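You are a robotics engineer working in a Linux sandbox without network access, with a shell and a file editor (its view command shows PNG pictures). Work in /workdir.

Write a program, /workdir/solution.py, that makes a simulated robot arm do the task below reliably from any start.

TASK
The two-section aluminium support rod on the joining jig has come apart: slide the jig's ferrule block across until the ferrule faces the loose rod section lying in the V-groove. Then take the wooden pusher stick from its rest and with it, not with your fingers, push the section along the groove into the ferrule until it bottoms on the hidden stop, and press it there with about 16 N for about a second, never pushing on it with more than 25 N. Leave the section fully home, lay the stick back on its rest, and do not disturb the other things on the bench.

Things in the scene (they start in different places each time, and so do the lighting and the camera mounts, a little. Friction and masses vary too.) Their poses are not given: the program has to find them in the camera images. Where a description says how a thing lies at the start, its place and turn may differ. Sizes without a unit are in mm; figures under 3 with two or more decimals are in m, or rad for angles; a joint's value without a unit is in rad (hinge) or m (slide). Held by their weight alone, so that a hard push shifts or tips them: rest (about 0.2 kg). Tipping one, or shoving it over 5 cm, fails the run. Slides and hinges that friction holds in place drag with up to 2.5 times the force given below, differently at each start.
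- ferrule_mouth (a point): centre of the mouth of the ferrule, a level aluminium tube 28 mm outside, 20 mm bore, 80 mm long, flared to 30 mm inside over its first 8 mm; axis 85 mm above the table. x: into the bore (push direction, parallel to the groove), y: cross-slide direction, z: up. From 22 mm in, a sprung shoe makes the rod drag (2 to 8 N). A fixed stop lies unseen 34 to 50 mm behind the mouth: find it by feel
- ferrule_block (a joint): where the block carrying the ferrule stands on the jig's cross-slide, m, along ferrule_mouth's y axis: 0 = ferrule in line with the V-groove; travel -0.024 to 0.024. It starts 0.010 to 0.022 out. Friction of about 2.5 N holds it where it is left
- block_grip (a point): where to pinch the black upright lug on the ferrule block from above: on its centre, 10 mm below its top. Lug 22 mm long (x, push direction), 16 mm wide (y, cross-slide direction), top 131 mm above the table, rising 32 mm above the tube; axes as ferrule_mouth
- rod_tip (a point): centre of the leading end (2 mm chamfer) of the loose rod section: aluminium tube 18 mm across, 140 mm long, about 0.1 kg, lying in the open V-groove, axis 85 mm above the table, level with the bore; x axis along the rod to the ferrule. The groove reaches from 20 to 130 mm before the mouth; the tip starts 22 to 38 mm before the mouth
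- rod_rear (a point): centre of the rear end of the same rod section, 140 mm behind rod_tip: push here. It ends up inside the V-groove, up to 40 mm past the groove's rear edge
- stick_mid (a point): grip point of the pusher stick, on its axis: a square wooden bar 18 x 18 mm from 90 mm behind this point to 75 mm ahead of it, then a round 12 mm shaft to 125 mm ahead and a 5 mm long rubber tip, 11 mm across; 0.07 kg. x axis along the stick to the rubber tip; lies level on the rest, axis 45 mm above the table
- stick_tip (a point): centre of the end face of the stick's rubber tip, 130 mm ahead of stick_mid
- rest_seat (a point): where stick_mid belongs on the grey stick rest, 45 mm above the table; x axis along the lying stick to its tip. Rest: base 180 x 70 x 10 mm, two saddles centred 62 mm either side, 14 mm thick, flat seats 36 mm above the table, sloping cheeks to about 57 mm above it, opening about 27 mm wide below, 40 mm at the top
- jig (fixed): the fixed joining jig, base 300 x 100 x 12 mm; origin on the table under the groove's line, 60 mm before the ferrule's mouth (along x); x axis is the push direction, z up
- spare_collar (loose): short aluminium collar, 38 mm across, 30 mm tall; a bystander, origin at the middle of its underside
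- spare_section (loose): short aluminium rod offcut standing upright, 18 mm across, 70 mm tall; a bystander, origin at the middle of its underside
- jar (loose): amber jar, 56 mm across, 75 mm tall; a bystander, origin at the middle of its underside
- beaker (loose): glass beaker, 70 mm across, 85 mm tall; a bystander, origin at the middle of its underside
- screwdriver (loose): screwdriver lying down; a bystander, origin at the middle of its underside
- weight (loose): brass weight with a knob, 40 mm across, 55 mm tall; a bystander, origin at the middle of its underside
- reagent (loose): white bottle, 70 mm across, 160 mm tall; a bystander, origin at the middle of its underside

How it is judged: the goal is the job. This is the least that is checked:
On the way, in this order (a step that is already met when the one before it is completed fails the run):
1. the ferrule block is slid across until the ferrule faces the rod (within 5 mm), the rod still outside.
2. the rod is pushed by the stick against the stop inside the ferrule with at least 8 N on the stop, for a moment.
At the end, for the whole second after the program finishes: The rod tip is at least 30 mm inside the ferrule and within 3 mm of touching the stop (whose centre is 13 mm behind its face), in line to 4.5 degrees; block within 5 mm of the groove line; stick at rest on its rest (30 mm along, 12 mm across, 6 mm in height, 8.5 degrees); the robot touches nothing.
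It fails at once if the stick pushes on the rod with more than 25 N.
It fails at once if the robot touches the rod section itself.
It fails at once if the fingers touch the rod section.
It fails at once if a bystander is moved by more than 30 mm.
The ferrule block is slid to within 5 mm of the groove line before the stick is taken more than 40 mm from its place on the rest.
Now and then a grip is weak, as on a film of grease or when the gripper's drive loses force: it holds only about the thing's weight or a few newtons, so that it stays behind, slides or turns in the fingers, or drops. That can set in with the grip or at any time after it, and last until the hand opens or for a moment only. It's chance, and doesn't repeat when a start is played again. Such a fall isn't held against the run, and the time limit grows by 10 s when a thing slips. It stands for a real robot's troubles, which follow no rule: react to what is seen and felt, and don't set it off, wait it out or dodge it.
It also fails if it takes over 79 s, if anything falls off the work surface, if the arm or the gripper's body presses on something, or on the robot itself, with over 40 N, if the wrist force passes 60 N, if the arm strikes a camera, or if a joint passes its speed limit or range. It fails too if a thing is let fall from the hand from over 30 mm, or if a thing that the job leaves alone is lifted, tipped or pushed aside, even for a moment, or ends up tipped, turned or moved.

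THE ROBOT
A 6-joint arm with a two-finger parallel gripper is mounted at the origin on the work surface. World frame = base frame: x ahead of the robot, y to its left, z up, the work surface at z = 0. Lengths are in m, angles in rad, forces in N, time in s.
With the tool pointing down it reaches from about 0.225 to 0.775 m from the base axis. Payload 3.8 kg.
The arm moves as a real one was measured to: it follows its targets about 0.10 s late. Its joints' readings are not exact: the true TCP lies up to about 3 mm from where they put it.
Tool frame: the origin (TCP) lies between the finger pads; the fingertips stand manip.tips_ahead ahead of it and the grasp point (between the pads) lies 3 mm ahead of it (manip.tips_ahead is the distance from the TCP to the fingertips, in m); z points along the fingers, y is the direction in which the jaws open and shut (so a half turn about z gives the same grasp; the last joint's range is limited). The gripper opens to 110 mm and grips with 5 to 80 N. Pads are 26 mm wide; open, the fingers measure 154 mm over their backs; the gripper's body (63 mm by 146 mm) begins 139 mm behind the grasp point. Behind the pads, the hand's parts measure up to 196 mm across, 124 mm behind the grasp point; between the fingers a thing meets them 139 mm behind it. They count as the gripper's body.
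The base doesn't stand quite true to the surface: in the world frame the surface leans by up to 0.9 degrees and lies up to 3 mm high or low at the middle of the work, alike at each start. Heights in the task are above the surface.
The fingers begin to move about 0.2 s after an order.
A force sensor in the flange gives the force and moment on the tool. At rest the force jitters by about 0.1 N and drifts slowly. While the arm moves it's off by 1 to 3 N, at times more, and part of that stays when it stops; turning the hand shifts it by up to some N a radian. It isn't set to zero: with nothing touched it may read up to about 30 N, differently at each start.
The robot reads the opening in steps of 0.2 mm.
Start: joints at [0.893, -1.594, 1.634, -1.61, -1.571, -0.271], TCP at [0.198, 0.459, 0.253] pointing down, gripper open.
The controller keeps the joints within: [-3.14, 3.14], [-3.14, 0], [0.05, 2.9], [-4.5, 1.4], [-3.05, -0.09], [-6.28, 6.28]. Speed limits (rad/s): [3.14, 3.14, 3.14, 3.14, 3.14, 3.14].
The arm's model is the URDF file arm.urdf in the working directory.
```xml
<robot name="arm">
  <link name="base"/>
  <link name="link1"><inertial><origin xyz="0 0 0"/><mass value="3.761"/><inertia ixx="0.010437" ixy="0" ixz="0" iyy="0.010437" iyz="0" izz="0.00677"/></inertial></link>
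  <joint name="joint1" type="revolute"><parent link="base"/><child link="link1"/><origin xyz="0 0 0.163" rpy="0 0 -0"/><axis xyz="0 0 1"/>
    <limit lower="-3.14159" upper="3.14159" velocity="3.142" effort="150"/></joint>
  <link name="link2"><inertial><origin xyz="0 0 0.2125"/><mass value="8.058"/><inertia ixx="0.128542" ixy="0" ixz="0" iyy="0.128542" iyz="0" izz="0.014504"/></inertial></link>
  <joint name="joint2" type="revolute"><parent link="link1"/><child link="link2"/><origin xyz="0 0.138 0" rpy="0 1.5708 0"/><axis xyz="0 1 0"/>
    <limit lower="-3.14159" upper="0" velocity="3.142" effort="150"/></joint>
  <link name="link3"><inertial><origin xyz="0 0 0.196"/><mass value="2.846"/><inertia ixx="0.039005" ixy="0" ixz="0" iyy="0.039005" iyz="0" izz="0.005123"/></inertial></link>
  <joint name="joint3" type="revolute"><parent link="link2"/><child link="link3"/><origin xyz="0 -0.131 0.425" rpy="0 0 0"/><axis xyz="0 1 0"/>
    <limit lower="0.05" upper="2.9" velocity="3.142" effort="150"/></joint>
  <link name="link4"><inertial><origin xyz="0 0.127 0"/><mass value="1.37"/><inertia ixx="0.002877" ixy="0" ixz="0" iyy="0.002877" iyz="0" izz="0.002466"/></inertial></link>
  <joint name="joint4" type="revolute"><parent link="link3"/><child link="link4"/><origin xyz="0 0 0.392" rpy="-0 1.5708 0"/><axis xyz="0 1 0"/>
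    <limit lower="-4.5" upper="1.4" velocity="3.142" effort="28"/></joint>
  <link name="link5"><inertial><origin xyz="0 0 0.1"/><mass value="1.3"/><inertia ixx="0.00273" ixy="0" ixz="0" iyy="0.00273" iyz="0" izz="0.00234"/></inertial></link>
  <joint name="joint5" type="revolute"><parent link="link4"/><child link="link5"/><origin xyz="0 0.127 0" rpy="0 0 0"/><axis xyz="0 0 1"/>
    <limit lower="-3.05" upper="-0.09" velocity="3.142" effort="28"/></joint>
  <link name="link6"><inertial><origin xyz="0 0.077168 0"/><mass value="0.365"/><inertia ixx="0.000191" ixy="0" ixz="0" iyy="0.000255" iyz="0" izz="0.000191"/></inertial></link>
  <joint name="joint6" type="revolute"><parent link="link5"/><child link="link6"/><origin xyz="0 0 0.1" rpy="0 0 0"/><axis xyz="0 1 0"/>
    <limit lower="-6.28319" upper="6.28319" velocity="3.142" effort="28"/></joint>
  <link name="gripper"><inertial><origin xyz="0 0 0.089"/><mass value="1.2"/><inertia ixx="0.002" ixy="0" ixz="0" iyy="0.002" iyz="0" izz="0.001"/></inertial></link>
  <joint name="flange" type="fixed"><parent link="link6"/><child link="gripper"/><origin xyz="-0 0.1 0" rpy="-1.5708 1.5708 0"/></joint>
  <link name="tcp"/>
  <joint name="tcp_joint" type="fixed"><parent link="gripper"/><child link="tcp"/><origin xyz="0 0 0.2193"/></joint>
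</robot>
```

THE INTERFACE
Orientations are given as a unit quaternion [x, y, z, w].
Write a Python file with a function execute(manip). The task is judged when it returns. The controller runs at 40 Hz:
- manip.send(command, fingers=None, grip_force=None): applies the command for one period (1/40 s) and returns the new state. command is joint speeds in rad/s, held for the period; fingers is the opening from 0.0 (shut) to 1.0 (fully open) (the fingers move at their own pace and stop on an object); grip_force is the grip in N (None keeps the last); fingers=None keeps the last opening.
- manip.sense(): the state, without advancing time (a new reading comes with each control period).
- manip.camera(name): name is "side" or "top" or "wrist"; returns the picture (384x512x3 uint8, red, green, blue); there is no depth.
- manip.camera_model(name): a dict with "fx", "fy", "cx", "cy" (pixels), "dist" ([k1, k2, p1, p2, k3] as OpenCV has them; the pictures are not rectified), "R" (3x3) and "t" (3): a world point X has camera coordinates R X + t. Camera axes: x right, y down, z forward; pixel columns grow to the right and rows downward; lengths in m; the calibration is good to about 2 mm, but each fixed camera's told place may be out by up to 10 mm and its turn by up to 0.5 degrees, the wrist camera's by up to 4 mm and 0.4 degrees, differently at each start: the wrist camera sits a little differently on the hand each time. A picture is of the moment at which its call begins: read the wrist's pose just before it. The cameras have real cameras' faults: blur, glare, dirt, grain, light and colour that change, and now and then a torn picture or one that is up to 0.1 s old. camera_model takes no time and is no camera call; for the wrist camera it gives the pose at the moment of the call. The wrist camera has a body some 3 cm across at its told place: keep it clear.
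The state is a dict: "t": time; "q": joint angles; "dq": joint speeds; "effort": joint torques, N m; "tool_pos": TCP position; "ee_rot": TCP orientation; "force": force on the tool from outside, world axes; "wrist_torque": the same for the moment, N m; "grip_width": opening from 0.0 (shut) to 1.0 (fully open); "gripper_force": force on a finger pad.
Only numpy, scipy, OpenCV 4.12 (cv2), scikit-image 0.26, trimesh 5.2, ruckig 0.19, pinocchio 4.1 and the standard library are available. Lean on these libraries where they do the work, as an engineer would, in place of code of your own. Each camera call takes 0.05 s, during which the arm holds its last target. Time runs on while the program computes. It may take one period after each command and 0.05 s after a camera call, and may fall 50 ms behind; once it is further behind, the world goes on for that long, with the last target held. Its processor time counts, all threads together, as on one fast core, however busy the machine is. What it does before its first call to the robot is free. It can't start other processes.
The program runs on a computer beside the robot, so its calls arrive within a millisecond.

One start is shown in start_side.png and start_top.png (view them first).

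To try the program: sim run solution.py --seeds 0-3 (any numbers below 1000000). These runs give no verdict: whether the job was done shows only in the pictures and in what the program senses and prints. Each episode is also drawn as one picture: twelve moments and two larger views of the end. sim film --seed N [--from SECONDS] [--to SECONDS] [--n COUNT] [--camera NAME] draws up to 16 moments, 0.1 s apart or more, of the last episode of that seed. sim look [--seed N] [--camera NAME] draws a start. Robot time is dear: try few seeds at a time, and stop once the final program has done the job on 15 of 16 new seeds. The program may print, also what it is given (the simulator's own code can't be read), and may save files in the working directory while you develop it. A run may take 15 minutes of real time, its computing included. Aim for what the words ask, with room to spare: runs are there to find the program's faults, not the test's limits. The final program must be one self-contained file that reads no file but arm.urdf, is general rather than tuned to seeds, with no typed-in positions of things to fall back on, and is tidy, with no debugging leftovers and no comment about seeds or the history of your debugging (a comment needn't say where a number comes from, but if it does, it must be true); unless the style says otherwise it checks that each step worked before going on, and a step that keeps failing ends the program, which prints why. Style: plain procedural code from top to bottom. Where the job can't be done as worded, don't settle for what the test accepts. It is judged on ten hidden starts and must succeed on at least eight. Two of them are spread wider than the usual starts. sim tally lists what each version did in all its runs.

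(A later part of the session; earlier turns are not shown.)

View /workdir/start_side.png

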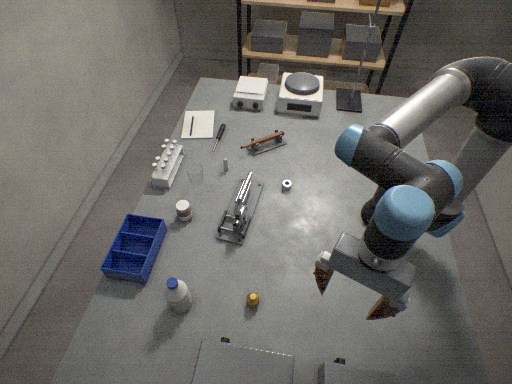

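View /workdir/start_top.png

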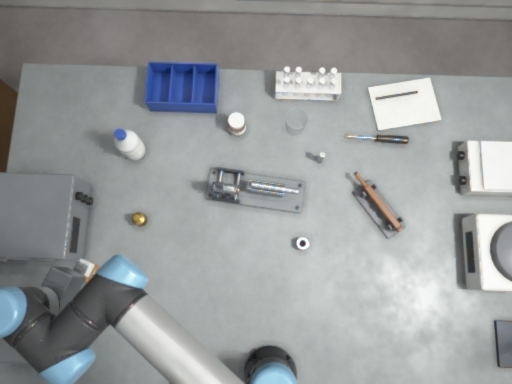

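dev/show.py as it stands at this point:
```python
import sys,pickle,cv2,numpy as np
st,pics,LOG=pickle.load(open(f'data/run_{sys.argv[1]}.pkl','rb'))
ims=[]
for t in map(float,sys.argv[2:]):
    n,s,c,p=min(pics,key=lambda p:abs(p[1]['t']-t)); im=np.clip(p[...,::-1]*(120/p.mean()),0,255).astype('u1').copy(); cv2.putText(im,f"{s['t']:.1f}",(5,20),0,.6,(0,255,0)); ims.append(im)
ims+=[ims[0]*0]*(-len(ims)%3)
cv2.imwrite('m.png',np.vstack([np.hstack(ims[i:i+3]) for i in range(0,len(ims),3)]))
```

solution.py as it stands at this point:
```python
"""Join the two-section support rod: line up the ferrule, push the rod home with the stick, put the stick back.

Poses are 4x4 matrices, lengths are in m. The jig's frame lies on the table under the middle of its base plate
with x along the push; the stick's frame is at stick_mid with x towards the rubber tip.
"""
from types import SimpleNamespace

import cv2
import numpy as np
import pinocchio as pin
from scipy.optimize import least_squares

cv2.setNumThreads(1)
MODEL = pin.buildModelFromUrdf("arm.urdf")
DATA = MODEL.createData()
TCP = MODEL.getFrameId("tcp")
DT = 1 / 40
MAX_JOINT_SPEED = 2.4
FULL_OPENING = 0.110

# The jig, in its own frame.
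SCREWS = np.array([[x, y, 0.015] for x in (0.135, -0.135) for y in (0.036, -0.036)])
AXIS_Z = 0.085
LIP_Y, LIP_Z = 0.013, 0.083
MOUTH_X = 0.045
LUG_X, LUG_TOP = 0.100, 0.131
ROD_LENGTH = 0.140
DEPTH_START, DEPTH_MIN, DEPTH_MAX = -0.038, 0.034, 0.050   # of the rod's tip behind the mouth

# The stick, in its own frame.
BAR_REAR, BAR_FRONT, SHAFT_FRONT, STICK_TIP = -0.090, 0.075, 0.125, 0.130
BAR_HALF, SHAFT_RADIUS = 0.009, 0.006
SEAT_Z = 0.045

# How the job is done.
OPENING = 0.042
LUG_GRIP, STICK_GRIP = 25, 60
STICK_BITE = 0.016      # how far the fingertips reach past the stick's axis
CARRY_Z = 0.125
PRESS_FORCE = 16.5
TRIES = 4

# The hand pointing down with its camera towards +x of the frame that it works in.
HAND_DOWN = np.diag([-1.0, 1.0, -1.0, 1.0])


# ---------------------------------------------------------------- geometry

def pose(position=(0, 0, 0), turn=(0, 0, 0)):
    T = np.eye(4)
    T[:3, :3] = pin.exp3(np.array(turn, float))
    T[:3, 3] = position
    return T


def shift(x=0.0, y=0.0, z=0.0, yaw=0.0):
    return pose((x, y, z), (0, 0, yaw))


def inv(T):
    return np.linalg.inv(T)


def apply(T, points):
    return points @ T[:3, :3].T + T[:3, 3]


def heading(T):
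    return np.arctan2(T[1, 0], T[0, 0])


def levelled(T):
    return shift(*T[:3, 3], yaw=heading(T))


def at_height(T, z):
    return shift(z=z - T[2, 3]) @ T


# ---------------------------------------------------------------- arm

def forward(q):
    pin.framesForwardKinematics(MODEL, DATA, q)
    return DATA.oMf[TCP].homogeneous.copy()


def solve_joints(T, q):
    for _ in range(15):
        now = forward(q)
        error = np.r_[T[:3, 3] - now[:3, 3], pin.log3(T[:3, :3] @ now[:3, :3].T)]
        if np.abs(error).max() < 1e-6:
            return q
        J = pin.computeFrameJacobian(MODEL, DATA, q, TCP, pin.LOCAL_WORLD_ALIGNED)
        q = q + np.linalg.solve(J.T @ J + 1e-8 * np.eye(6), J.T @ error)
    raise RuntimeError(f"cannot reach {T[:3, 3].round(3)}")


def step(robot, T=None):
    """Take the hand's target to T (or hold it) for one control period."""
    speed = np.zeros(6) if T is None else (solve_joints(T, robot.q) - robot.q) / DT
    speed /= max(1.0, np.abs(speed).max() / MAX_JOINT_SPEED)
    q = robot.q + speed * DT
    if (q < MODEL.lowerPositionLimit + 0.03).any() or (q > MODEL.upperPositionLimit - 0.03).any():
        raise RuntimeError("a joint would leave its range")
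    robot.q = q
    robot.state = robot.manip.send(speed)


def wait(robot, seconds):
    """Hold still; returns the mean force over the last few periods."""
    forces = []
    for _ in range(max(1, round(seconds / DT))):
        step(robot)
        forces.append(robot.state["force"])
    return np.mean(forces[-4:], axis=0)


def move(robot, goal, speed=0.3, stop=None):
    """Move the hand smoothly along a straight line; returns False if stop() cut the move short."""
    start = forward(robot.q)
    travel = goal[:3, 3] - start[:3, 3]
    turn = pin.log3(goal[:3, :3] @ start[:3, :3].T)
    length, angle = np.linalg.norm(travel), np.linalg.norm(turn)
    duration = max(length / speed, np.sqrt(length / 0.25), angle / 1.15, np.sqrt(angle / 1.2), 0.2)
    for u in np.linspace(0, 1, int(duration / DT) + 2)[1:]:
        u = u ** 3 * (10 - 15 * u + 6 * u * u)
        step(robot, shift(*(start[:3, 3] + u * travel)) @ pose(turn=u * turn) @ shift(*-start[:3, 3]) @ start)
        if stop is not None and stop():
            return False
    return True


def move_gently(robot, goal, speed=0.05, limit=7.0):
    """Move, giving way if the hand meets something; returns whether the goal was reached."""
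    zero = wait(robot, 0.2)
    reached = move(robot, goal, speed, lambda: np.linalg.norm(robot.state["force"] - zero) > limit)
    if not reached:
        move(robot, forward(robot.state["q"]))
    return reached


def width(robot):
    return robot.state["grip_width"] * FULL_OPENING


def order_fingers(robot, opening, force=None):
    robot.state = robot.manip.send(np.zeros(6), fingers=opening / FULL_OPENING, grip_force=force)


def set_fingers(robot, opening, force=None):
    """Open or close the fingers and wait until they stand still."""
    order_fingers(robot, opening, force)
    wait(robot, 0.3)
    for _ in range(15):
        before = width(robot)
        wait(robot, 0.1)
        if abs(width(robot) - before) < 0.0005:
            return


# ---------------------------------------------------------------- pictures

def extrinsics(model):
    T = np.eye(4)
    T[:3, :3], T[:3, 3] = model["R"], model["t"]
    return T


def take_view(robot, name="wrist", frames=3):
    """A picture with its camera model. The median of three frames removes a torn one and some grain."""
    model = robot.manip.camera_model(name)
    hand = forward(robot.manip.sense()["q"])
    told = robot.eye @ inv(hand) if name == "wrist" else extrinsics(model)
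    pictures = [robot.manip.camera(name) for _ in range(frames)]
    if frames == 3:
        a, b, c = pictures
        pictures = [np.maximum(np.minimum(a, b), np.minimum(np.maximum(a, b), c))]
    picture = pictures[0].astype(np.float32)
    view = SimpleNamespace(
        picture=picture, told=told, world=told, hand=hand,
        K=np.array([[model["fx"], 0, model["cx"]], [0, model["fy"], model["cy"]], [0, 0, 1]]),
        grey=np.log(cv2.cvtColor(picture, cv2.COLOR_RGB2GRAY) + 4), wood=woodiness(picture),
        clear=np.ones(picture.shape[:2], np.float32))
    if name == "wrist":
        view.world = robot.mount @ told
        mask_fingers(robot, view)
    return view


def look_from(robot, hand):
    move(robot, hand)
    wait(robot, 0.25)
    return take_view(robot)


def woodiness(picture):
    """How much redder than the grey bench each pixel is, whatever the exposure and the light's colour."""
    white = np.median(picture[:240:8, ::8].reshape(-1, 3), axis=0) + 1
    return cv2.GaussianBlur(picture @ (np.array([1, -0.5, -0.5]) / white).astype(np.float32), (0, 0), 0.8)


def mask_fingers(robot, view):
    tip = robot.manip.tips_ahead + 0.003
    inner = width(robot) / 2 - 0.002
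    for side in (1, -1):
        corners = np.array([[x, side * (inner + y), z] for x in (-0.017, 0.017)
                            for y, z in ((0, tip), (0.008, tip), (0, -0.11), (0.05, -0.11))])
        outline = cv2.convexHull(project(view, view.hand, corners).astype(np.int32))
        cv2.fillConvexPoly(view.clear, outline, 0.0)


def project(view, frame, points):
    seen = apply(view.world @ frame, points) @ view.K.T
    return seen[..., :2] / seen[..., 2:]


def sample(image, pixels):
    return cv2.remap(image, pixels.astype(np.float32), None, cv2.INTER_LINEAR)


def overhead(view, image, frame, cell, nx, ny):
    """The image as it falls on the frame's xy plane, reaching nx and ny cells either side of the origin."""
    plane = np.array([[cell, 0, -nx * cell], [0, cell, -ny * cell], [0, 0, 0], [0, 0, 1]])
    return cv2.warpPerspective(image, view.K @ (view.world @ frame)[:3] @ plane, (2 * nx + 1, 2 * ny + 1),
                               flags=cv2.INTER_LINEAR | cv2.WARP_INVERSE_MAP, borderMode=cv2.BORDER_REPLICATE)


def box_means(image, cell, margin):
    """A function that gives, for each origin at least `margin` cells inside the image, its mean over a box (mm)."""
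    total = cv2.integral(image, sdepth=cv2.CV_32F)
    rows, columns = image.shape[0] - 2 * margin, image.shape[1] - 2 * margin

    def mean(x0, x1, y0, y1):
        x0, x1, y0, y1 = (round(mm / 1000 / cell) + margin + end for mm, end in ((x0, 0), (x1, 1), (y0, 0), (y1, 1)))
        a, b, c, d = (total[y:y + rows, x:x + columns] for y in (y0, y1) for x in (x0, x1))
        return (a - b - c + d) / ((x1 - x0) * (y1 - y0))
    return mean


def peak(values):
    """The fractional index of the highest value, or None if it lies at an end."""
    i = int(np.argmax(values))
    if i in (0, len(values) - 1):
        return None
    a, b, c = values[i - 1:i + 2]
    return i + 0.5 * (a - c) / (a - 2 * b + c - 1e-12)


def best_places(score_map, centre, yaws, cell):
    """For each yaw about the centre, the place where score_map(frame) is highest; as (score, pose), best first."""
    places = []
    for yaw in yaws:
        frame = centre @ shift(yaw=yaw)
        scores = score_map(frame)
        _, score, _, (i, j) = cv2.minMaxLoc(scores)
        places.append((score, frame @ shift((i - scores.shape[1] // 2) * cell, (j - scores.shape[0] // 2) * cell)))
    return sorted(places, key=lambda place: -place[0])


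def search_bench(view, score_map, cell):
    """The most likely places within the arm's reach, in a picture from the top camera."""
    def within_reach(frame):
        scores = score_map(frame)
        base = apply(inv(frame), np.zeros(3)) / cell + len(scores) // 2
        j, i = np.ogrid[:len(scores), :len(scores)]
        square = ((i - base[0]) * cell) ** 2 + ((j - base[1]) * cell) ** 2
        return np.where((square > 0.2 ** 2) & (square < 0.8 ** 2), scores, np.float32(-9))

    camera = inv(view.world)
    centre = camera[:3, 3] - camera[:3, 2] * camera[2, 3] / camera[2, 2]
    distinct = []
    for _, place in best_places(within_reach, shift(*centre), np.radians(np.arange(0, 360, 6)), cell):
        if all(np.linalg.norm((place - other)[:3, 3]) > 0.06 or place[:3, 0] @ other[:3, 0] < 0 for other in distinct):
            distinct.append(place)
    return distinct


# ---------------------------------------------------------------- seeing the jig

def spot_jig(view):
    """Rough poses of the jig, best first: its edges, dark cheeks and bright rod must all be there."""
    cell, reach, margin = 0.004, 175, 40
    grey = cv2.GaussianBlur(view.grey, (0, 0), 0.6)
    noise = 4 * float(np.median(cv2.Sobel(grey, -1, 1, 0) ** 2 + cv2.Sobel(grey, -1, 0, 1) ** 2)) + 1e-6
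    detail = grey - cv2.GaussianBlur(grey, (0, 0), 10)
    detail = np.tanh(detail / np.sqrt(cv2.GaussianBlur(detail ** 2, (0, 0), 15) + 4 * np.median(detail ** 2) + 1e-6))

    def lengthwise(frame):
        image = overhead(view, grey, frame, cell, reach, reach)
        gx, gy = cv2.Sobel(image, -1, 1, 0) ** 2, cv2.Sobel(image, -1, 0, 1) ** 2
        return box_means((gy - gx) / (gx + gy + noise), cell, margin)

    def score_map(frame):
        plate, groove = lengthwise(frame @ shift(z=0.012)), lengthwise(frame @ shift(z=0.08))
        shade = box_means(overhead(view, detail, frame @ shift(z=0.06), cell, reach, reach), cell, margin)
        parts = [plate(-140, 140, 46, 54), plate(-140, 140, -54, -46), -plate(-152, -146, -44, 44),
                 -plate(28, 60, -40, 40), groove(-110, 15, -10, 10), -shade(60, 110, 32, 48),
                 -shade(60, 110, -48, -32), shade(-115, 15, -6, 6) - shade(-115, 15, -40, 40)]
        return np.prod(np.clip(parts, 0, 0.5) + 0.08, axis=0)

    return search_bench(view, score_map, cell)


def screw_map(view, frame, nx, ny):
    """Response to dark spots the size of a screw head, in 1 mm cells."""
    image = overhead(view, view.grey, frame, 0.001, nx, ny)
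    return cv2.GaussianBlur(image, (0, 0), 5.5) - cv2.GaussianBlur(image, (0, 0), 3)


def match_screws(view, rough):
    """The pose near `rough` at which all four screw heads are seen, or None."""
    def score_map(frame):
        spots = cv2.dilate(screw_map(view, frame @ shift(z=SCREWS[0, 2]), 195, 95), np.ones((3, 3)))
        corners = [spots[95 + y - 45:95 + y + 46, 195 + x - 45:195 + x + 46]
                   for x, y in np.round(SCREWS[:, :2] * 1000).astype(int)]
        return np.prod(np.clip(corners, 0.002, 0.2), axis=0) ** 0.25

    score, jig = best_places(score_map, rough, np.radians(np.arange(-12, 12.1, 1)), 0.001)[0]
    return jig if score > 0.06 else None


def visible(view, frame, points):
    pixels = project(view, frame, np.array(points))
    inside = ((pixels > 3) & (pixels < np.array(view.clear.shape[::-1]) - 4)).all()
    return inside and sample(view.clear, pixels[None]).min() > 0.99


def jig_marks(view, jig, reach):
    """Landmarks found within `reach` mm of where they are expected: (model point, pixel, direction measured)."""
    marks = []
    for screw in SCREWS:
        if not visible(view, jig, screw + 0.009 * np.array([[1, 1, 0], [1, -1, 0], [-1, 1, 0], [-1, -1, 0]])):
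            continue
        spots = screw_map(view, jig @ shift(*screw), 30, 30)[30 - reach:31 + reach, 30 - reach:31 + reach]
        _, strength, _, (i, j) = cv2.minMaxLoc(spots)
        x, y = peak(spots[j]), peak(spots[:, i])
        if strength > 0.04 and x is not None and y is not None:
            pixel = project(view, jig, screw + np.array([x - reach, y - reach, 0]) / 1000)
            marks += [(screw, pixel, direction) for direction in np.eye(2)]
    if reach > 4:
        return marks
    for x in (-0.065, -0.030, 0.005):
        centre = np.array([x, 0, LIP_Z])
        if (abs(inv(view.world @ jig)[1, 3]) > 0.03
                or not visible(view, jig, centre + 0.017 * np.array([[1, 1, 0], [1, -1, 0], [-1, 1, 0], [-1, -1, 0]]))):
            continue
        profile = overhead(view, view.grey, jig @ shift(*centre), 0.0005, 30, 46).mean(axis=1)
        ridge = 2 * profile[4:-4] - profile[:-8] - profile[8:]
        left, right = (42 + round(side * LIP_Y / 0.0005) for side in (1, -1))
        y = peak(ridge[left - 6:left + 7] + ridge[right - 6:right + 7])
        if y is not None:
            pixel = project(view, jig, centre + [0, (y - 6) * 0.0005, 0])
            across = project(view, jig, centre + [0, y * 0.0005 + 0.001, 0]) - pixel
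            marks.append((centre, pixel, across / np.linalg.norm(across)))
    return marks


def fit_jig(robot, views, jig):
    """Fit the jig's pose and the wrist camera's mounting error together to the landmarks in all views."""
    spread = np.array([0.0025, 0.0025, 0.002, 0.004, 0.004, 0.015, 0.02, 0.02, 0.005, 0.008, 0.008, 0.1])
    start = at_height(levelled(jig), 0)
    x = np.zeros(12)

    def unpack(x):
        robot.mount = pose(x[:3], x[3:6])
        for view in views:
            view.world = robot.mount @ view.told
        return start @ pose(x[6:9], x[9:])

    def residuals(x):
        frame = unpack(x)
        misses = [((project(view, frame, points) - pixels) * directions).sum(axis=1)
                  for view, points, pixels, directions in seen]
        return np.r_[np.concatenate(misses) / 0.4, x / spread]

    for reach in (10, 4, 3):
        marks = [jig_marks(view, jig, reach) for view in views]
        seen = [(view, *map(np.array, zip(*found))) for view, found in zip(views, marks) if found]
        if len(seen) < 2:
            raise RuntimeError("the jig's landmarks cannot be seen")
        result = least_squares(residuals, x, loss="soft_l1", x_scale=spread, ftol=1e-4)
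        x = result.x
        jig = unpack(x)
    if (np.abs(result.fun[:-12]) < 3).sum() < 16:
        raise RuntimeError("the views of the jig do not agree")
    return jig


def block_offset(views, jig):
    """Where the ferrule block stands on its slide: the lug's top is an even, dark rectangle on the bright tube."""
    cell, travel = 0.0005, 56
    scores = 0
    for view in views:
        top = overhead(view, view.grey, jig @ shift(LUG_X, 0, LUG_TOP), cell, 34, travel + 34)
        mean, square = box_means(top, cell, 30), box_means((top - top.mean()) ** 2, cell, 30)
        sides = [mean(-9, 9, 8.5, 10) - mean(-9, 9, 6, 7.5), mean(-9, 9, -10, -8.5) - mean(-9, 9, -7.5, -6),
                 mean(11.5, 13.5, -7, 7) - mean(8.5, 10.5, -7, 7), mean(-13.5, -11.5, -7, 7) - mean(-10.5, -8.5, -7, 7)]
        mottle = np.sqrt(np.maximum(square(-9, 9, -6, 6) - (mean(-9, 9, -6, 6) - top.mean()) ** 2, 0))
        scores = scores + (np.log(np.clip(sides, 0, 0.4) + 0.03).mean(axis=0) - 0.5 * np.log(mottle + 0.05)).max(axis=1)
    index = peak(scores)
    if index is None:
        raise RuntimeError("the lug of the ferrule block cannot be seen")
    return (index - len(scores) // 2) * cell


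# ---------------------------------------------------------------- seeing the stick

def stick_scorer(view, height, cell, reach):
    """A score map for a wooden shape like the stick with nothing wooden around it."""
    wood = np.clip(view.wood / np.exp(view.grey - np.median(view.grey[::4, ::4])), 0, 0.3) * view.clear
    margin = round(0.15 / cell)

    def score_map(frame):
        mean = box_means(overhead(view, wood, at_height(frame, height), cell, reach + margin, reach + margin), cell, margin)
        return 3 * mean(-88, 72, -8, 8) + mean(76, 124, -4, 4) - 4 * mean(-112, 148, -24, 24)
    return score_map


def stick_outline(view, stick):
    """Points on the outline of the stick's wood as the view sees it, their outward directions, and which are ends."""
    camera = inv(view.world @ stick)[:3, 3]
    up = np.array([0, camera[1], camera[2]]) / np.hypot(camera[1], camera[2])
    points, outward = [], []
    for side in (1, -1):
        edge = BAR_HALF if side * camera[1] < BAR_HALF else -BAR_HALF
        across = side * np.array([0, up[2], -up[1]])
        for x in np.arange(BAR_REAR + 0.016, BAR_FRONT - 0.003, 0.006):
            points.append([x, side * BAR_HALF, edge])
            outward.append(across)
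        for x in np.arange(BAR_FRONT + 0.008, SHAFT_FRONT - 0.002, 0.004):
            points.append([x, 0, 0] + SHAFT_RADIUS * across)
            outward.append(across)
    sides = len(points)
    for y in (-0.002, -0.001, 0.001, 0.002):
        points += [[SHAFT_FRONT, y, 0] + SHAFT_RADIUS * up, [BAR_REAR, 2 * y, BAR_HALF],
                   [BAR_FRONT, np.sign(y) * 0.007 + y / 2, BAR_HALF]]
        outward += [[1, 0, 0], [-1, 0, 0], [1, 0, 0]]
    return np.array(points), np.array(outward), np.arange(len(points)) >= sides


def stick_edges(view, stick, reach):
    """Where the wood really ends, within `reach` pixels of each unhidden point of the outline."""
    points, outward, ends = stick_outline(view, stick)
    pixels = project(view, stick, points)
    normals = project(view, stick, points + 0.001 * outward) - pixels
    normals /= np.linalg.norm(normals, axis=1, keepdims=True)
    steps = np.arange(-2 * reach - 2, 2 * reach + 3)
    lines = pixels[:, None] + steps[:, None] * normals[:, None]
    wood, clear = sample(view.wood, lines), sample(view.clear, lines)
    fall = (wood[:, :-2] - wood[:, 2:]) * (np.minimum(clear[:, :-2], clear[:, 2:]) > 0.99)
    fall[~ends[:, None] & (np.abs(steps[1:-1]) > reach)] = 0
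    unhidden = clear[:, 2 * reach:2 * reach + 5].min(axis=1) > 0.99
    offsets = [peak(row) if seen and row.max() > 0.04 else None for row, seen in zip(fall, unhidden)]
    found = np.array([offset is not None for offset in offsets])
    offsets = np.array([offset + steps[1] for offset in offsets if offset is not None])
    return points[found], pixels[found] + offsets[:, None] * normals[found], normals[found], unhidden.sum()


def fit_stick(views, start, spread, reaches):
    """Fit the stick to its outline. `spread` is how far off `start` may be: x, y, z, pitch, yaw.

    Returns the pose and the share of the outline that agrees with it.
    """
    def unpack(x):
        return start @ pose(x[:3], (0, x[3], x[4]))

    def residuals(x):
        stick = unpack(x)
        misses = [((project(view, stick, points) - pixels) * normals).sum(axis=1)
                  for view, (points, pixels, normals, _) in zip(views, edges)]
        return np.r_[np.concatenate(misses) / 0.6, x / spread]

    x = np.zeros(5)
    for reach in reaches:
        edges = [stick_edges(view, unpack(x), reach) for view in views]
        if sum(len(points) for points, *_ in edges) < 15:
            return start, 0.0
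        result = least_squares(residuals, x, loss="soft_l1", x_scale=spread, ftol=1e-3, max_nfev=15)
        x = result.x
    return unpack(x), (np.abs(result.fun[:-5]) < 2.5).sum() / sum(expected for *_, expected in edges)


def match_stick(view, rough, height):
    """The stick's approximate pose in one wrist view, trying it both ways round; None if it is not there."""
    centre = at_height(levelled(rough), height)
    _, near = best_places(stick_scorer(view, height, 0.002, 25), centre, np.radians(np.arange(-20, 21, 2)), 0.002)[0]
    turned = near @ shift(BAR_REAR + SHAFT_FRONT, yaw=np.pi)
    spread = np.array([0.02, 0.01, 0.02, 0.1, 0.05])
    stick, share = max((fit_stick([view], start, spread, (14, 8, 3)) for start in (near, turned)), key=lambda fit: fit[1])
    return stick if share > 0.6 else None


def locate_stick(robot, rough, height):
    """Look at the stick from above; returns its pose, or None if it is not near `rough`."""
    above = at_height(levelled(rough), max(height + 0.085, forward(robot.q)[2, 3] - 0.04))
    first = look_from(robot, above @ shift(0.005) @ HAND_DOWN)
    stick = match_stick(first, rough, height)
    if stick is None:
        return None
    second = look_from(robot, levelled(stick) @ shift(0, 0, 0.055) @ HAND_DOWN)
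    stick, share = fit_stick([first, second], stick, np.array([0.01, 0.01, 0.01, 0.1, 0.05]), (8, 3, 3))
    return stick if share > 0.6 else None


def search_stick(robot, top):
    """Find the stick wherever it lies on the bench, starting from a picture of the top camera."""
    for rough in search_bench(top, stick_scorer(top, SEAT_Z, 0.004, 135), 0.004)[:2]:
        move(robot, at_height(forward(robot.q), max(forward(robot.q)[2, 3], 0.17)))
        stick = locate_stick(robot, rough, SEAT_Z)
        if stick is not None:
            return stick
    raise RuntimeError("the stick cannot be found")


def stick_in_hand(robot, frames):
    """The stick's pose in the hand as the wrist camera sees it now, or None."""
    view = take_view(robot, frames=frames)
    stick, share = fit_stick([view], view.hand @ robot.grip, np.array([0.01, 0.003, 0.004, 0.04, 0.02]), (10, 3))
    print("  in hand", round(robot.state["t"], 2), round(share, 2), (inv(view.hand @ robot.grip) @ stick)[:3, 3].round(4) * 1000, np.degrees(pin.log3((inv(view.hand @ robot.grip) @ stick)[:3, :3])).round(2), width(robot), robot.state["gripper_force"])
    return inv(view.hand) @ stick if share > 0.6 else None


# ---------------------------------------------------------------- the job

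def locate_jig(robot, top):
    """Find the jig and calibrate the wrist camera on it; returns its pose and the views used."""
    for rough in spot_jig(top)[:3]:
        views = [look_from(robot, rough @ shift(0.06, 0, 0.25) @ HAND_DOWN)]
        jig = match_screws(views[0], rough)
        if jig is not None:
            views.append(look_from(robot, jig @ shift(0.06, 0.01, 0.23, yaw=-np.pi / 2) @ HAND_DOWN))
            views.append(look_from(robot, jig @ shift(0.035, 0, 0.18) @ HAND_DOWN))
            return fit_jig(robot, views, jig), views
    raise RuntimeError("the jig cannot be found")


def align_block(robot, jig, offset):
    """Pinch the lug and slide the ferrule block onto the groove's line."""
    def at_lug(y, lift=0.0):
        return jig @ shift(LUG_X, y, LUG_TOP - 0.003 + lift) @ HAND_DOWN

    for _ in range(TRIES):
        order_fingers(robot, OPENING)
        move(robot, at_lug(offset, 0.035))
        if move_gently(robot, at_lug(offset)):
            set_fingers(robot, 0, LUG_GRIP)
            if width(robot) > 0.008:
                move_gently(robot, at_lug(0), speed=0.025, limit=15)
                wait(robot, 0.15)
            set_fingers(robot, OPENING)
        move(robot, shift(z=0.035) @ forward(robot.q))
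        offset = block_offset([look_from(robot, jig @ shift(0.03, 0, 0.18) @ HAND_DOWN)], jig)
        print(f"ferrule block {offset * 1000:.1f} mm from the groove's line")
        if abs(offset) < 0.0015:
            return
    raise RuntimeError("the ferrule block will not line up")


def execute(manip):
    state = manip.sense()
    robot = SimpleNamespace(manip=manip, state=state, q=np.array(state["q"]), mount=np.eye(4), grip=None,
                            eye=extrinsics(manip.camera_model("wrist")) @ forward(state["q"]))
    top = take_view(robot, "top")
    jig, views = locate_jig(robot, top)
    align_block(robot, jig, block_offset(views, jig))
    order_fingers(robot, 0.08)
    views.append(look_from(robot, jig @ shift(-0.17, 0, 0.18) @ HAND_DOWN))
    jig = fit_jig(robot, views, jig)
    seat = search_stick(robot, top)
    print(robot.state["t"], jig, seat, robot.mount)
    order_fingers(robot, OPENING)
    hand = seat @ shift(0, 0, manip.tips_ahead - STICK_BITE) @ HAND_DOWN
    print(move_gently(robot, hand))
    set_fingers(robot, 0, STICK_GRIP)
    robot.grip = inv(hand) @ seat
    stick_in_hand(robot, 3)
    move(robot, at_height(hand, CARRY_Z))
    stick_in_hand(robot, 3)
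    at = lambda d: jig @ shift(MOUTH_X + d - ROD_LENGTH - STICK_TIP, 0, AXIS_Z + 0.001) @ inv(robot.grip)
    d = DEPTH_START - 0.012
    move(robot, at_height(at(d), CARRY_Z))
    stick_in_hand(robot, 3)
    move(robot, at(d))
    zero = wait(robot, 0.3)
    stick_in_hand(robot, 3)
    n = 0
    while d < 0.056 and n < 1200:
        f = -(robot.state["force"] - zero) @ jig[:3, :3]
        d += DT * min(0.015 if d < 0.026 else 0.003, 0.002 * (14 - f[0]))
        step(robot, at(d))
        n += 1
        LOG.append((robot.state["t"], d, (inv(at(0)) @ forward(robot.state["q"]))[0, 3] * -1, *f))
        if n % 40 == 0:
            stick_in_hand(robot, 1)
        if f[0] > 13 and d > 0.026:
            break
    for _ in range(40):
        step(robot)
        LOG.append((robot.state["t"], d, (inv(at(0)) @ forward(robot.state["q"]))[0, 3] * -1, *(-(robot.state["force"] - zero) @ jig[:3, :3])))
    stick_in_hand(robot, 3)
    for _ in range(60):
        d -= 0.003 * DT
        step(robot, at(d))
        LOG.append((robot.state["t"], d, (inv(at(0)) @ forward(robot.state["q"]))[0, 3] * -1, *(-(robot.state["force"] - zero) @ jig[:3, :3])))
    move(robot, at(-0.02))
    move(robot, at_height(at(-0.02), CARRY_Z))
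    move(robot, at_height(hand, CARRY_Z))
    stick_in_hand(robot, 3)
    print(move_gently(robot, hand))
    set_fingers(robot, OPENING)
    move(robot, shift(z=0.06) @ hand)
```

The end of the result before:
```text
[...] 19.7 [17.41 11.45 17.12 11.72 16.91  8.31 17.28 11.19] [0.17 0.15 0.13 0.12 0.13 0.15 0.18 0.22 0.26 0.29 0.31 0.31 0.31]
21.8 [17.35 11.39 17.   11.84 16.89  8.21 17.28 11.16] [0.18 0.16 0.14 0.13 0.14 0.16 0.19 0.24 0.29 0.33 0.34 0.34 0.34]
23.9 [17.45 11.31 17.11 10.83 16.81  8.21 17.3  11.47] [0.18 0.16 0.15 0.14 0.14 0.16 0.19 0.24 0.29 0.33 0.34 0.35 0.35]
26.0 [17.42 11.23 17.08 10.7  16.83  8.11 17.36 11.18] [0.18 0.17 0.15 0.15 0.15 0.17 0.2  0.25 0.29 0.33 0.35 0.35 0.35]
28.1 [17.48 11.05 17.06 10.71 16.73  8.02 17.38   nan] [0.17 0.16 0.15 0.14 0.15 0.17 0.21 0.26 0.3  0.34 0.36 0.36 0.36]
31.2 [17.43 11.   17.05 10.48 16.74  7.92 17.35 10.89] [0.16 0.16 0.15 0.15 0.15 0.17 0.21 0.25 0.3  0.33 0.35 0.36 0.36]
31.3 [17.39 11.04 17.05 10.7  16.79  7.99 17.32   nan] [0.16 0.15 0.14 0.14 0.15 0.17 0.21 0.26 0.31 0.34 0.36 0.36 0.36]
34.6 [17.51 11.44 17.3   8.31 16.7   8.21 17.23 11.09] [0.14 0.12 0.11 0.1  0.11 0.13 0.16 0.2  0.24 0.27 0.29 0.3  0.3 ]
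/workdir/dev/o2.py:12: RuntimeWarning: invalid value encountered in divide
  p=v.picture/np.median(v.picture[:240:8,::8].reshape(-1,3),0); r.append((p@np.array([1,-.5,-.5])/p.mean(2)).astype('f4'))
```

```bash
cd /workdir; python3 - <<'E'
s=open('solution.py').read()
a=s.index('def stick_outline'); 
s=s[:a]+'''def stick_outline(view, stick):
    """Points on the outline of the stick's wood as the view sees it, their outward directions and their kinds."""
    camera = inv(view.world @ stick)[:3, 3]
    up = np.array([0, camera[1], camera[2]]) / np.hypot(camera[1], camera[2])
    outline = []
    for side in (1, -1):
        edge = BAR_HALF if side * camera[1] < BAR_HALF else -BAR_HALF
        across = side * np.array([0, up[2], -up[1]])
        outline += [([x, side * (BAR_HALF - EDGE_BLUR), edge], across, "bar")
                    for x in np.arange(BAR_REAR + 0.018, BAR_FRONT - 0.003, 0.005)]
        outline += [([x, 0, 0] + (SHAFT_RADIUS - EDGE_BLUR) * across, across, "shaft")
                    for x in np.arange(BAR_FRONT + 0.008, SHAFT_FRONT - 0.002, 0.005)]
    for y in (-0.002, -0.001, 0.001, 0.002):
        outline += [([SHAFT_FRONT, y, 0] + SHAFT_RADIUS * up, [1, 0, 0], "end"),
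                    ([BAR_FRONT, np.sign(y) * 0.007 + y / 2, BAR_HALF], [1, 0, 0], "end"),
                    ([BAR_REAR, 1.5 * y, BAR_HALF], [-1, 0, 0], "end"),
                    ([BAND_FRONT, 1.5 * y, BAR_HALF], [-1, 0, 0], "band")]
    return map(np.array, zip(*outline))


def stick_edges(view, stick, reach):
    """Where the wood really ends, searching `reach` pixels (twice that at its ends) from each unhidden point."""
    points, outward, kinds = stick_outline(view, stick)
    pixels = project(view, stick, points)
    normals = project(view, stick, points + 0.001 * outward) - pixels
    normals /= np.linalg.norm(normals, axis=1, keepdims=True)
    steps = np.arange(-2 * reach - 2, 2 * reach + 3)
    lines = pixels[:, None] + steps[:, None] * normals[:, None]
    wood, clear = sample(view.wood, lines), sample(view.clear, lines)
    fall = (wood[:, :-2] - wood[:, 2:]) * (np.minimum(clear[:, :-2], clear[:, 2:]) > 0.99)
    fall[(kinds != "end")[:, None] & (np.abs(steps[1:-1]) > reach)] = 0
    unhidden = clear[:, 2 * reach:2 * reach + 5].min(axis=1) > 0.99
    peaks = [peak(row) if row.max() > 0.02 else None for row in fall]
    offsets = np.array([np.nan if index is None else index + steps[1] for index in peaks])
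    found = unhidden & np.isfinite(offsets)
    return SimpleNamespace(points=points[found], pixels=(pixels + offsets[:, None] * normals)[found],
                           normals=normals[found], kinds=kinds[found], expected=kinds[unhidden])


def fit_stick(views, start, spread, reaches):
    """Fit the stick to its outline. `spread` is how far off `start` may be: x, y, z, pitch, yaw.

    Returns the pose, whether the pictures bear it out, and a score for comparing fits.
    """
    def unpack(x):
        return start @ pose(x[:3], (0, x[3], x[4]))

    def misses(x):
        stick = unpack(x)
        return np.concatenate([((project(view, stick, found.points) - found.pixels) * found.normals).sum(axis=1)
                               for view, found in zip(views, edges)])

    x = np.zeros(5)
    for reach in reaches:
        edges = [stick_edges(view, unpack(x), reach) for view in views]
        kinds = np.concatenate([found.kinds for found in edges])
        if len(kinds) < 15:
            return SimpleNamespace(pose=start, good=False, score=-np.inf)
        noise = np.where(kinds == "shaft", 1.5, 0.6)
        x = least_squares(lambda x: np.r_[misses(x) / noise, x / spread], x,
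                          loss="soft_l1", x_scale=spread, ftol=1e-3, max_nfev=12).x

    miss = np.abs(misses(x))
    agree, expected = kinds[miss < 2], np.concatenate([found.expected for found in edges])
    sides, ends = ([np.isin(group, names).sum() for group in (agree, expected)]
                   for names in (("bar", "shaft"), ("end", "band")))
    return SimpleNamespace(pose=unpack(x), good=sides[0] > 0.6 * sides[1] and ends[0] >= max(3, 0.5 * ends[1]),
                           score=2 * ends[0] - ends[1] + 20 * sides[0] / max(sides[1], 1) - 10 * np.minimum(miss, 2).mean())


def match_stick(view, rough):
    """The stick's approximate pose in one wrist view, trying it both ways round; None if it is not there."""
    fits = []
    for height in (SEAT_Z, 0.015):
        centre = at_height(levelled(rough), height)
        yaws = np.radians(np.arange(-15, 16, 2))
        _, near = best_places(stick_scorer(view, height, 0.002, 25), centre, yaws, 0.002)[0]
        fits += [fit_stick([view], start, np.array([0.02, 0.01, 0.02, 0.15, 0.05]), (14, 8, 3))
                 for start in (near, near @ shift(BAR_REAR + SHAFT_FRONT, yaw=np.pi))]
    best = max(fits, key=lambda fit: fit.score)
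    return best.pose if best.good else None


def locate_stick(robot, rough):
    """Look at the stick from two heights; returns its pose, or None if it is not near `rough`."""
    order_fingers(robot, 0.08)
    first = look_from(robot, at_height(levelled(rough), TRAVEL_Z) @ HAND_DOWN)
    stick = match_stick(first, rough)
    if stick is None:
        return None
    ends = apply(stick, np.array([[BAR_REAR, 0, 0], [STICK_TIP, 0, 0]]))
    second = look_from(robot, at_height(levelled(stick), max(0.11, ends[:, 2].max() + 0.05)) @ HAND_DOWN)
    fit = fit_stick([first, second], stick, np.array([0.01, 0.01, 0.01, 0.1, 0.05]), (8, 3, 3))
    return fit.pose if fit.good else None


def search_stick(robot, top):
    """Find the stick wherever it lies on the bench, starting from a picture of the top camera."""
    for rough in search_bench(top, stick_scorer(top, SEAT_Z, 0.004, 135), 0.004)[:3]:
        stick = locate_stick(robot, rough)
        if stick is not None:
            return stick
        rise(robot, TRAVEL_Z)
    raise RuntimeError("the stick cannot be found")


def stick_in_hand(robot, thorough):
    """The stick's pose in the hand as the wrist camera sees it, or None. A thorough look allows for large slips."""
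    view = take_view(robot, frames=3 if thorough else 1)
    slips = [np.eye(4)]
    if thorough:
        slips += [pose((x, 0, 0), (0, pitch, 0)) for x in (-0.03, -0.015, 0, 0.015)
                  for pitch in (-0.6, -0.35, -0.15, 0, 0.15, 0.35, 0.6)]
    fits = [fit_stick([view], view.hand @ robot.grip @ slip, np.array([0.01, 0.003, 0.008, 0.1, 0.03]), (10, 3))
            for slip in slips]
    best = max(fits, key=lambda fit: fit.score)
    return inv(view.hand) @ best.pose if best.good else None


# ---------------------------------------------------------------- the ferrule block

def locate_jig(robot, top):
    """Find the jig and calibrate the wrist camera on it; returns its pose and the views used."""
    for rough in spot_jig(top)[:3]:
        views = [look_from(robot, rough @ shift(0.06, 0, 0.25) @ HAND_DOWN)]
        jig = match_screws(views[0], rough)
        if jig is not None:
            views.append(look_from(robot, jig @ shift(0.06, 0.01, 0.23, yaw=-np.pi / 2) @ HAND_DOWN))
            views.append(look_from(robot, jig @ shift(0.035, 0, 0.18) @ HAND_DOWN))
            return fit_jig(robot, views, jig), views
    raise RuntimeError("the jig cannot be found")


def align_block(robot, jig, offset):
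    """Pinch the lug and slide the ferrule block onto the groove's line."""
    def at_lug(y, lift=0.0):
        return jig @ shift(LUG_X, y, LUG_TOP - 0.003 + lift) @ HAND_DOWN

    for _ in range(TRIES):
        order_fingers(robot, OPENING)
        move(robot, at_lug(offset, 0.035))
        if move_gently(robot, at_lug(offset)):
            set_fingers(robot, 0, LUG_GRIP)
            if holding(robot):
                move_gently(robot, at_lug(0), speed=0.025, limit=15)
                wait(robot, 0.15)
            set_fingers(robot, OPENING)
        move(robot, shift(z=0.035) @ forward(robot.q))
        offset = block_offset([look_from(robot, jig @ shift(0.03, 0, 0.18) @ HAND_DOWN)], jig)
        print(f"the ferrule is {offset * 1000:.1f} mm from the groove's line")
        if abs(offset) < 0.0015:
            return
    raise RuntimeError("the ferrule block will not line up")


# ---------------------------------------------------------------- handling the stick

def grip_is_sound(robot):
    """Whether the stick still sits in the fingers as it was gripped. If it has moved, robot.grip follows it."""
    for thorough in (False, True):
        if not holding(robot):
            print("the stick is no longer in the fingers")
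            return False
        seen = stick_in_hand(robot, thorough)
        if seen is None:
            continue
        slip = inv(robot.grip_seen) @ seen
        rear, front = (apply(slip, np.array([x, 0, 0])) - [x, 0, 0] for x in (BAR_REAR, BAR_FRONT))
        LOG.append(("slip", robot.state["t"], thorough, *front * 1000, rear[2] * 1000, robot.state["gripper_force"]))
        if abs(front[0]) < 0.003 and abs(rear[2]) < 0.003 and abs(front[2]) < 0.005:
            return True
    print("the stick has slipped in the fingers", robot.state["t"], None if seen is None else (front, rear))
    if seen is not None:
        robot.grip, robot.grip_seen = robot.grip @ slip, seen
    return False


def carry(robot, stick, speed=0.3):
    """Take the stick in the hand to a pose; stops and returns False if it drops."""
    return holding(robot) and move(robot, stick @ inv(robot.grip), speed, lambda: not holding(robot))


def pick_up(robot, stick, jig, on_rest):
    """Grip the stick and lift it; returns whether it sits firmly in the fingers."""
    # Leaning the hand lets its camera see the stick's rear end, which shows up any slip.
    lean, bite = (STICK_LEAN, STICK_BITE) if stick[2, 3] > 0.025 else (0.0, BAR_HALF - 0.002)
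    rod = apply(jig, np.linspace([MOUTH_X + DEPTH_START - ROD_LENGTH, 0, AXIS_Z], [MOUTH_X, 0, AXIS_Z], 30))
    order_fingers(robot, OPENING)
    for along in (STICK_BALANCE, -0.025, 0.03, -0.05):
        hand = stick @ pose((along, 0, 0), (0, lean, 0)) @ shift(z=robot.manip.tips_ahead - bite) @ HAND_DOWN
        if (np.abs(apply(inv(hand), rod)[:, :2]) < [0.03, 0.07]).all(axis=1).any():
            continue
        move(robot, hand @ shift(z=-0.045))
        if move_gently(robot, hand, speed=0.05 if on_rest else 0.03) or (forward(robot.q) - hand)[2, 3] < 0.004:
            break
        move(robot, hand @ shift(z=-0.045))
    else:
        raise RuntimeError("there is no room for the fingers at the stick")

    set_fingers(robot, 0, STICK_GRIP)
    robot.grip = inv(forward(robot.q)) @ stick
    seen = stick_in_hand(robot, False) if holding(robot) else None
    LOG.append(("ref", robot.state["t"], None if seen is None else (inv(robot.grip) @ seen)[:3, 3] * 1000, None if seen is None else np.degrees(pin.log3((inv(robot.grip) @ seen)[:3, :3])), robot.state["gripper_force"], width(robot)))
    if seen is None or robot.state["gripper_force"] < 0.5 * STICK_GRIP:
        print("the grip on the stick is poor")
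        set_fingers(robot, OPENING)
        return False
    # The fingers centre the stick sideways; its height and pitch are known better from before the grip.
    centring = inv(robot.grip) @ seen
    robot.grip, robot.grip_seen = robot.grip @ shift(*centring[:2, 3], yaw=heading(centring)), seen
    return (carry(robot, at_height(forward(robot.q) @ robot.grip, CARRY_Z if on_rest else TRAVEL_Z))
            and grip_is_sound(robot))


def lay_down(robot, seat):
    """Lower the stick onto its rest and let go."""
    above = at_height(seat, CARRY_Z)
    carry(robot, at_height(forward(robot.q) @ robot.grip, max(CARRY_Z, forward(robot.q)[2, 3])))
    grip_is_sound(robot)
    carry(robot, at_height(seat, max(CARRY_Z, (forward(robot.q) @ robot.grip)[2, 3])))
    if holding(robot) and not grip_is_sound(robot):
        carry(robot, above)
    if not carry(robot, at_height(seat, seat[2, 3] + 0.025)):
        return
    goal = seat @ inv(robot.grip)
    if not move_gently(robot, goal, speed=0.03, limit=5):
        # A light grip lets the stick settle into the saddles.
        set_fingers(robot, 0, 5)
        move_gently(robot, goal, speed=0.03, limit=5)
    wait(robot, 0.1)


def is_seated(stick, seat):
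    error = inv(seat) @ stick
    return (np.abs(error[:3, 3]) < [0.02, 0.009, 0.004]).all() and error[0, 0] > np.cos(np.radians(5))


# ---------------------------------------------------------------- pushing the rod

def stick_at_depth(jig, depth):
    """The stick's pose when it holds the rod's tip `depth` behind the ferrule's mouth."""
    return jig @ shift(MOUTH_X + depth - ROD_LENGTH - STICK_TIP, 0, AXIS_Z + 0.001)


def depth_of(robot, jig, q):
    return (inv(stick_at_depth(jig, 0)) @ forward(q) @ robot.grip)[0, 3]


def press(robot, jig, force, seconds):
    """Advance until the stick has pushed with `force` for `seconds`; False if the push goes wrong.

    The speed falls in step with the force still wanting, so the force closes in on its goal from below.
    """
    zero = wait(robot, 0.3)
    depth, held = depth_of(robot, jig, robot.q), 0.0
    for tick in range(1, round(20 / DT)):
        felt = (zero - robot.state["force"]) @ jig[:3, :3]
        LOG.append(("push", robot.state["t"], depth * 1000, *felt))
        if np.hypot(*felt[1:]) > 10 or felt[0] > force + 4:
            print("the stick has run into something")
            return False
        if depth > DEPTH_MAX + 0.009:
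            print("the stick has not met the stop")
            return False
        held = held + DT if felt[0] > force - 1 else 0.0
        if held > seconds:
            return True
        gain = 0.0016 if depth < 0.018 else 0.0009
        depth += DT * gain * (force - felt[0])
        step(robot, stick_at_depth(jig, depth) @ inv(robot.grip))
        if not holding(robot) or (tick % 14 == 0 and not grip_is_sound(robot)):
            return False
    print("the push does not settle")
    return False


def push_home(robot, jig, start):
    """Push the rod onto its stop and press it there, then draw the stick back; returns whether it is home."""
    behind = stick_at_depth(jig, start)
    if not (carry(robot, at_height(behind, CARRY_Z)) and carry(robot, behind) and grip_is_sound(robot)):
        return False
    home = press(robot, jig, FEEL_FORCE, 0.1)
    if home:
        # Take the load off so that the force sensor is zeroed afresh, at rest, for the press itself.
        carry(robot, stick_at_depth(jig, depth_of(robot, jig, robot.state["q"]) - 0.0015))
        home = press(robot, jig, PRESS_FORCE, 1.0)
    depth = depth_of(robot, jig, robot.state["q"])
    if home and depth < DEPTH_MIN - 0.003:
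        print(f"the rod is stuck {depth * 1000:.1f} mm in, short of the stop")
        home = False
    if home:
        print(f"the rod is on its stop, {depth * 1000:.1f} mm in")
    move(robot, shift(*jig[:3, 0] * min(-0.02 - depth, -0.01)) @ forward(robot.q), 0.1, lambda: not holding(robot))
    return home


# ---------------------------------------------------------------- the job

def join_rod(robot):
    parked = forward(robot.q)
    top = take_view(robot, "top")
    jig, views = locate_jig(robot, top)
    align_block(robot, jig, block_offset(views, jig))

    order_fingers(robot, 0.08)
    views.append(look_from(robot, jig @ shift(-0.17, 0, 0.18) @ HAND_DOWN))
    jig = fit_jig(robot, views, jig)
    stick = seat = search_stick(robot, top)
    print(robot.state["t"], jig[:3, 3], jig[:2, 2], seat[:3, 3], seat[2, 0], robot.mount[:3, 3], pin.log3(robot.mount[:3, :3]))

    # A stick that slips or drops goes back on its rest, where it is gripped anew.
    home = False
    for _ in range(2 * TRIES):
        on_rest = is_seated(stick, seat)
        if on_rest and home:
            return
        if pick_up(robot, stick, jig, on_rest) and on_rest:
            home = push_home(robot, jig, DEPTH_START - 0.010)
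        if holding(robot) and width(robot) < 0.03:
            lay_down(robot, seat)
        near_rest = np.linalg.norm((forward(robot.q) - seat)[:2, 3]) < 0.06
        set_fingers(robot, OPENING)
        rise(robot, TRAVEL_Z)
        stick = locate_stick(robot, seat) if near_rest else None
        if stick is None:
            rise(robot, parked[2, 3])
            move(robot, parked)
            stick = search_stick(robot, take_view(robot, "top"))
    raise RuntimeError("the stick will not stay on its rest" if home else "the rod could not be pushed home")


def execute(manip):
    state = manip.sense()
    robot = SimpleNamespace(
        manip=manip, state=state,
        q=np.array(state["q"]),                                                # the joints' targets
        eye=extrinsics(manip.camera_model("wrist")) @ forward(state["q"]),     # hand to wrist camera, as told
        mount=np.eye(4),                                                       # its correction
        grip=None, grip_seen=None)                 # the stick's pose in the hand, and how the camera sees that pose
    try:
        join_rod(robot)
        print("done: the rod is home and the stick is on its rest")
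    except RuntimeError as error:
        print(f"stopped: {error}")
'''
s=s.replace('''def width(robot):''','''def rise(robot, height):
    hand = forward(robot.q)
    if hand[2, 3] < height:
        move(robot, at_height(hand, height))


def width(robot):''')
s=s.replace('''def order_fingers(''','''def holding(robot):
    return 0.008 < width(robot) < 0.03


def order_fingers(''').replace("if holding(robot) and width(robot) < 0.03:","if holding(robot):")
s=s.replace('''BAR_HALF, SHAFT_RADIUS = 0.009, 0.006
''','''BAND_FRONT = -0.077     # a dark band goes round the bar near its rear end
BAR_HALF, SHAFT_RADIUS = 0.009, 0.006
EDGE_BLUR = 0.00025     # the wood's colour seems to end this far inside its true sides
STICK_BALANCE = 0.003
''')
s=s.replace('''STICK_BITE = 0.016      # how far the fingertips reach past the stick's axis
CARRY_Z = 0.125
PRESS_FORCE = 16.5
''','''STICK_LEAN = np.radians(15)
STICK_BITE = 0.014      # how far the fingertips reach past the stick's axis
CARRY_Z, TRAVEL_Z = 0.125, 0.17
FEEL_FORCE, PRESS_FORCE = 14.0, 17.0
''')
open('solution.py','w').write(s)
E
cat > dev/log.py <<'E'
import pickle,sys,numpy as np
np.set_printoptions(precision=2,suppress=True,threshold=99999,linewidth=200)
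st,p,L=pickle.load(open(f'data/run_{sys.argv[1]}.pkl','rb'))
print([l for l in L if l[0]=='ref']); print(np.array([l[1:] for l in L if l[0]=='slip'],float)); 
if len(sys.argv)>2: print(np.array([l[1:] for l in L if l[0]=='push'])[::int(sys.argv[2])])
E
cat solution.py dev/wrap.py > dev/t.py; sim run dev/t.py --seeds 2; python3 dev/log.py 1 5
```

```text
seed 2: ran (37.27 s, 0.42 s of it while the program computed)
  peaks (forces smoothed over 0.04 s; joint_speed as a share of its limit): {'wrist_N': 17.07, 'joint_speed': 0.69}
  printed:
    the ferrule is 0.5 mm from the groove's line
    14.6333 [ 0.4754  0.2034 -0.0072] [-0.0036  0.0078] [ 0.4156 -0.3988  0.0433] 0.011749870311756637 [0.0005 0.0017 0.0013] [-0.0022 -0.0004  0.0177]
    the rod is on its stop, 51.2 mm in
    done: the rod is home and the stick is on its rest
    record 1
seed 2 drawn, picture: /workdir/pics/film_9_2.png
1 run
[('ref', 16.8333, array([4.78, 0.07, 4.07]), array([-0.  ,  0.99,  0.38]), 59.991576635732144, 0.015560271493212667)]
[[17.46  0.   -0.48 -0.02 -0.92 -0.39 59.99]
 [19.11  0.   -0.77 -0.13 -2.46 -0.22 59.99]
 [19.81  0.   -0.61 -0.15 -1.97 -0.38 59.99]
 [20.21  0.   -0.56 -0.16 -2.02 -0.33 59.99]
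 [20.61  0.   -0.65 -0.15 -1.85 -0.34 59.99]
 [21.01  0.   -0.67 -0.15 -1.97 -0.44 59.99]
 [21.41  0.   -0.73 -0.13 -1.78 -0.42 59.99]
 [21.81  0.   -0.66 -0.15 -1.61 -0.46 59.99]
 [22.21  0.   -0.69 -0.13 -1.46 -0.44 59.99]
 [22.61  0.   -0.81 -0.13 -1.77 -0.55 59.99]
 [23.01  0.   -0.64 -0.15 -1.75 -0.42 59.99]
 [23.41  0.   -0.68 -0.13 -1.54 -0.55 59.99]
 [23.81  0.   -0.41 -0.15 -1.8  -0.2  59.99]
 [24.21  0.   -0.62 -0.16 -1.44 -0.8  59.99]
 [24.61  0.   -0.54 -0.18 -1.7  -0.34 59.99]
 [25.01  0.   -0.59 -0.17 -1.94 -0.29 59.99]
 [25.41  0.   -0.62 -0.16 -2.03 -0.2  59.99]
 [25.81  0.   -0.72 -0.18 -2.43 -0.37 59.99]
 [26.21  0.   -0.77 -0.15 -2.19 -0.4  59.99]
 [26.61  0.   -0.84 -0.11 -2.2  -0.51 59.99]
 [27.61  0.   -0.63 -0.09 -1.52 -0.45 59.99]
 [28.01  0.   -0.64 -0.08 -1.37 -0.54 59.99]
 [28.41  0.   -0.57 -0.07 -1.41 -0.38 59.99]
 [29.91  0.   -0.61 -0.16 -1.47 -0.47 59.99]
 [31.18  0.   -0.28 -0.07 -0.81 -0.19 59.99]]
[[ 19.46 -48.    -0.05   0.1   -0.01]
 [ 19.58 -45.23   0.37  -0.71   0.12]
 [ 19.71 -42.53   0.92  -0.1    0.25]
 [ 19.88 -39.86   0.21  -0.56   0.39]
 [ 20.01 -37.15   0.96  -0.28   0.72]
 [ 20.13 -34.5    0.52  -0.28   0.64]
 [ 20.31 -31.78   0.77  -0.12   0.32]
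 [ 20.43 -29.15   0.65  -0.18   0.38]
 [ 20.56 -26.48   0.57  -0.03   0.51]
 [ 20.73 -23.78   1.12  -0.53   0.73]
 [ 20.86 -21.16   1.24  -0.3    0.75]
 [ 20.98 -18.54   0.73   0.04   0.6 ]
 [ 21.16 -15.83   0.96  -0.43   0.71]
 [ 21.28 -13.18   0.5   -0.49   0.6 ]
 [ 21.41 -10.49   0.95  -0.12   0.78]
 [ 21.58  -7.87   1.12  -0.51   0.54]
 [ 21.71  -5.27   0.83  -0.35   0.15]
 [ 21.88  -2.65   1.37   0.1    0.23]
 [ 22.01  -0.14   1.31   0.24   0.41]
 [ 22.13   2.45   0.81  -0.22  -0.11]
 [ 22.31   5.13   0.75  -0.15   0.38]
 [ 22.43   7.71   1.37  -0.41   0.49]
 [ 22.56  10.27   1.14  -0.17   0.63]
 [ 22.73  12.86   0.99  -0.45   0.05]
 [ 22.86  15.46   0.62  -0.46   0.51]
 [ 22.98  18.1    0.68  -0.48   0.48]
 [ 23.16  19.58   1.07  -0.32   0.02]
 [ 23.28  21.06   0.76  -0.64   0.03]
 [ 23.41  22.57   0.63  -0.39   0.41]
 [ 23.58  24.04   1.14  -0.11   0.15]
 [ 23.71  25.52   0.83  -0.44   0.4 ]
 [ 23.88  26.98   0.72  -0.01  -0.18]
 [ 24.01  28.46   0.76  -0.1    0.52]
 [ 24.13  29.92   1.67   0.06  -0.38]
 [ 24.31  31.27   2.7   -0.15  -0.15]
 [ 24.43  32.54   2.63  -0.18  -0.51]
 [ 24.56  33.75   1.08   0.24  -0.07]
 [ 24.73  35.15   2.09  -0.08   0.7 ]
 [ 24.86  36.53   1.77  -0.05   0.16]
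 [ 24.98  37.94   1.55  -0.01   0.53]
 [ 25.16  39.36   1.38   0.02   0.98]
 [ 25.28  40.79   1.41  -0.26   1.18]
 [ 25.41  42.2    1.24  -0.64   0.92]
 [ 25.58  43.6    1.49  -0.15   0.49]
 [ 25.71  45.     1.61  -0.28   0.69]
 [ 25.88  46.42   1.24   0.09   0.8 ]
 [ 26.01  47.83   1.24   0.01   0.67]
 [ 26.13  49.24   1.44  -0.12   0.79]
 [ 26.31  50.63   1.98  -0.47   1.19]
 [ 26.43  51.93   6.58  -0.47   0.75]
 [ 26.56  52.45  12.76  -0.67   0.7 ]
 [ 26.73  52.48  14.56  -0.75   0.42]
 [ 27.36  51.01  -0.2   -0.09   0.5 ]
 [ 27.48  52.59   9.87  -0.19  -0.44]
 [ 27.61  53.06  15.94  -0.37  -0.82]
 [ 27.78  53.1   17.03  -0.36  -1.1 ]
 [ 27.91  53.09  17.04  -0.46  -1.35]
 [ 28.08  53.1   16.89  -0.38  -1.04]
 [ 28.21  53.1   17.09  -0.31  -0.93]
 [ 28.33  53.1   16.95  -0.54  -1.02]
 [ 28.51  53.11  17.13  -0.3   -0.88]
 [ 28.63  53.11  16.88  -0.21  -0.88]
 [ 28.76  53.1   16.75  -0.38  -1.  ]]
```

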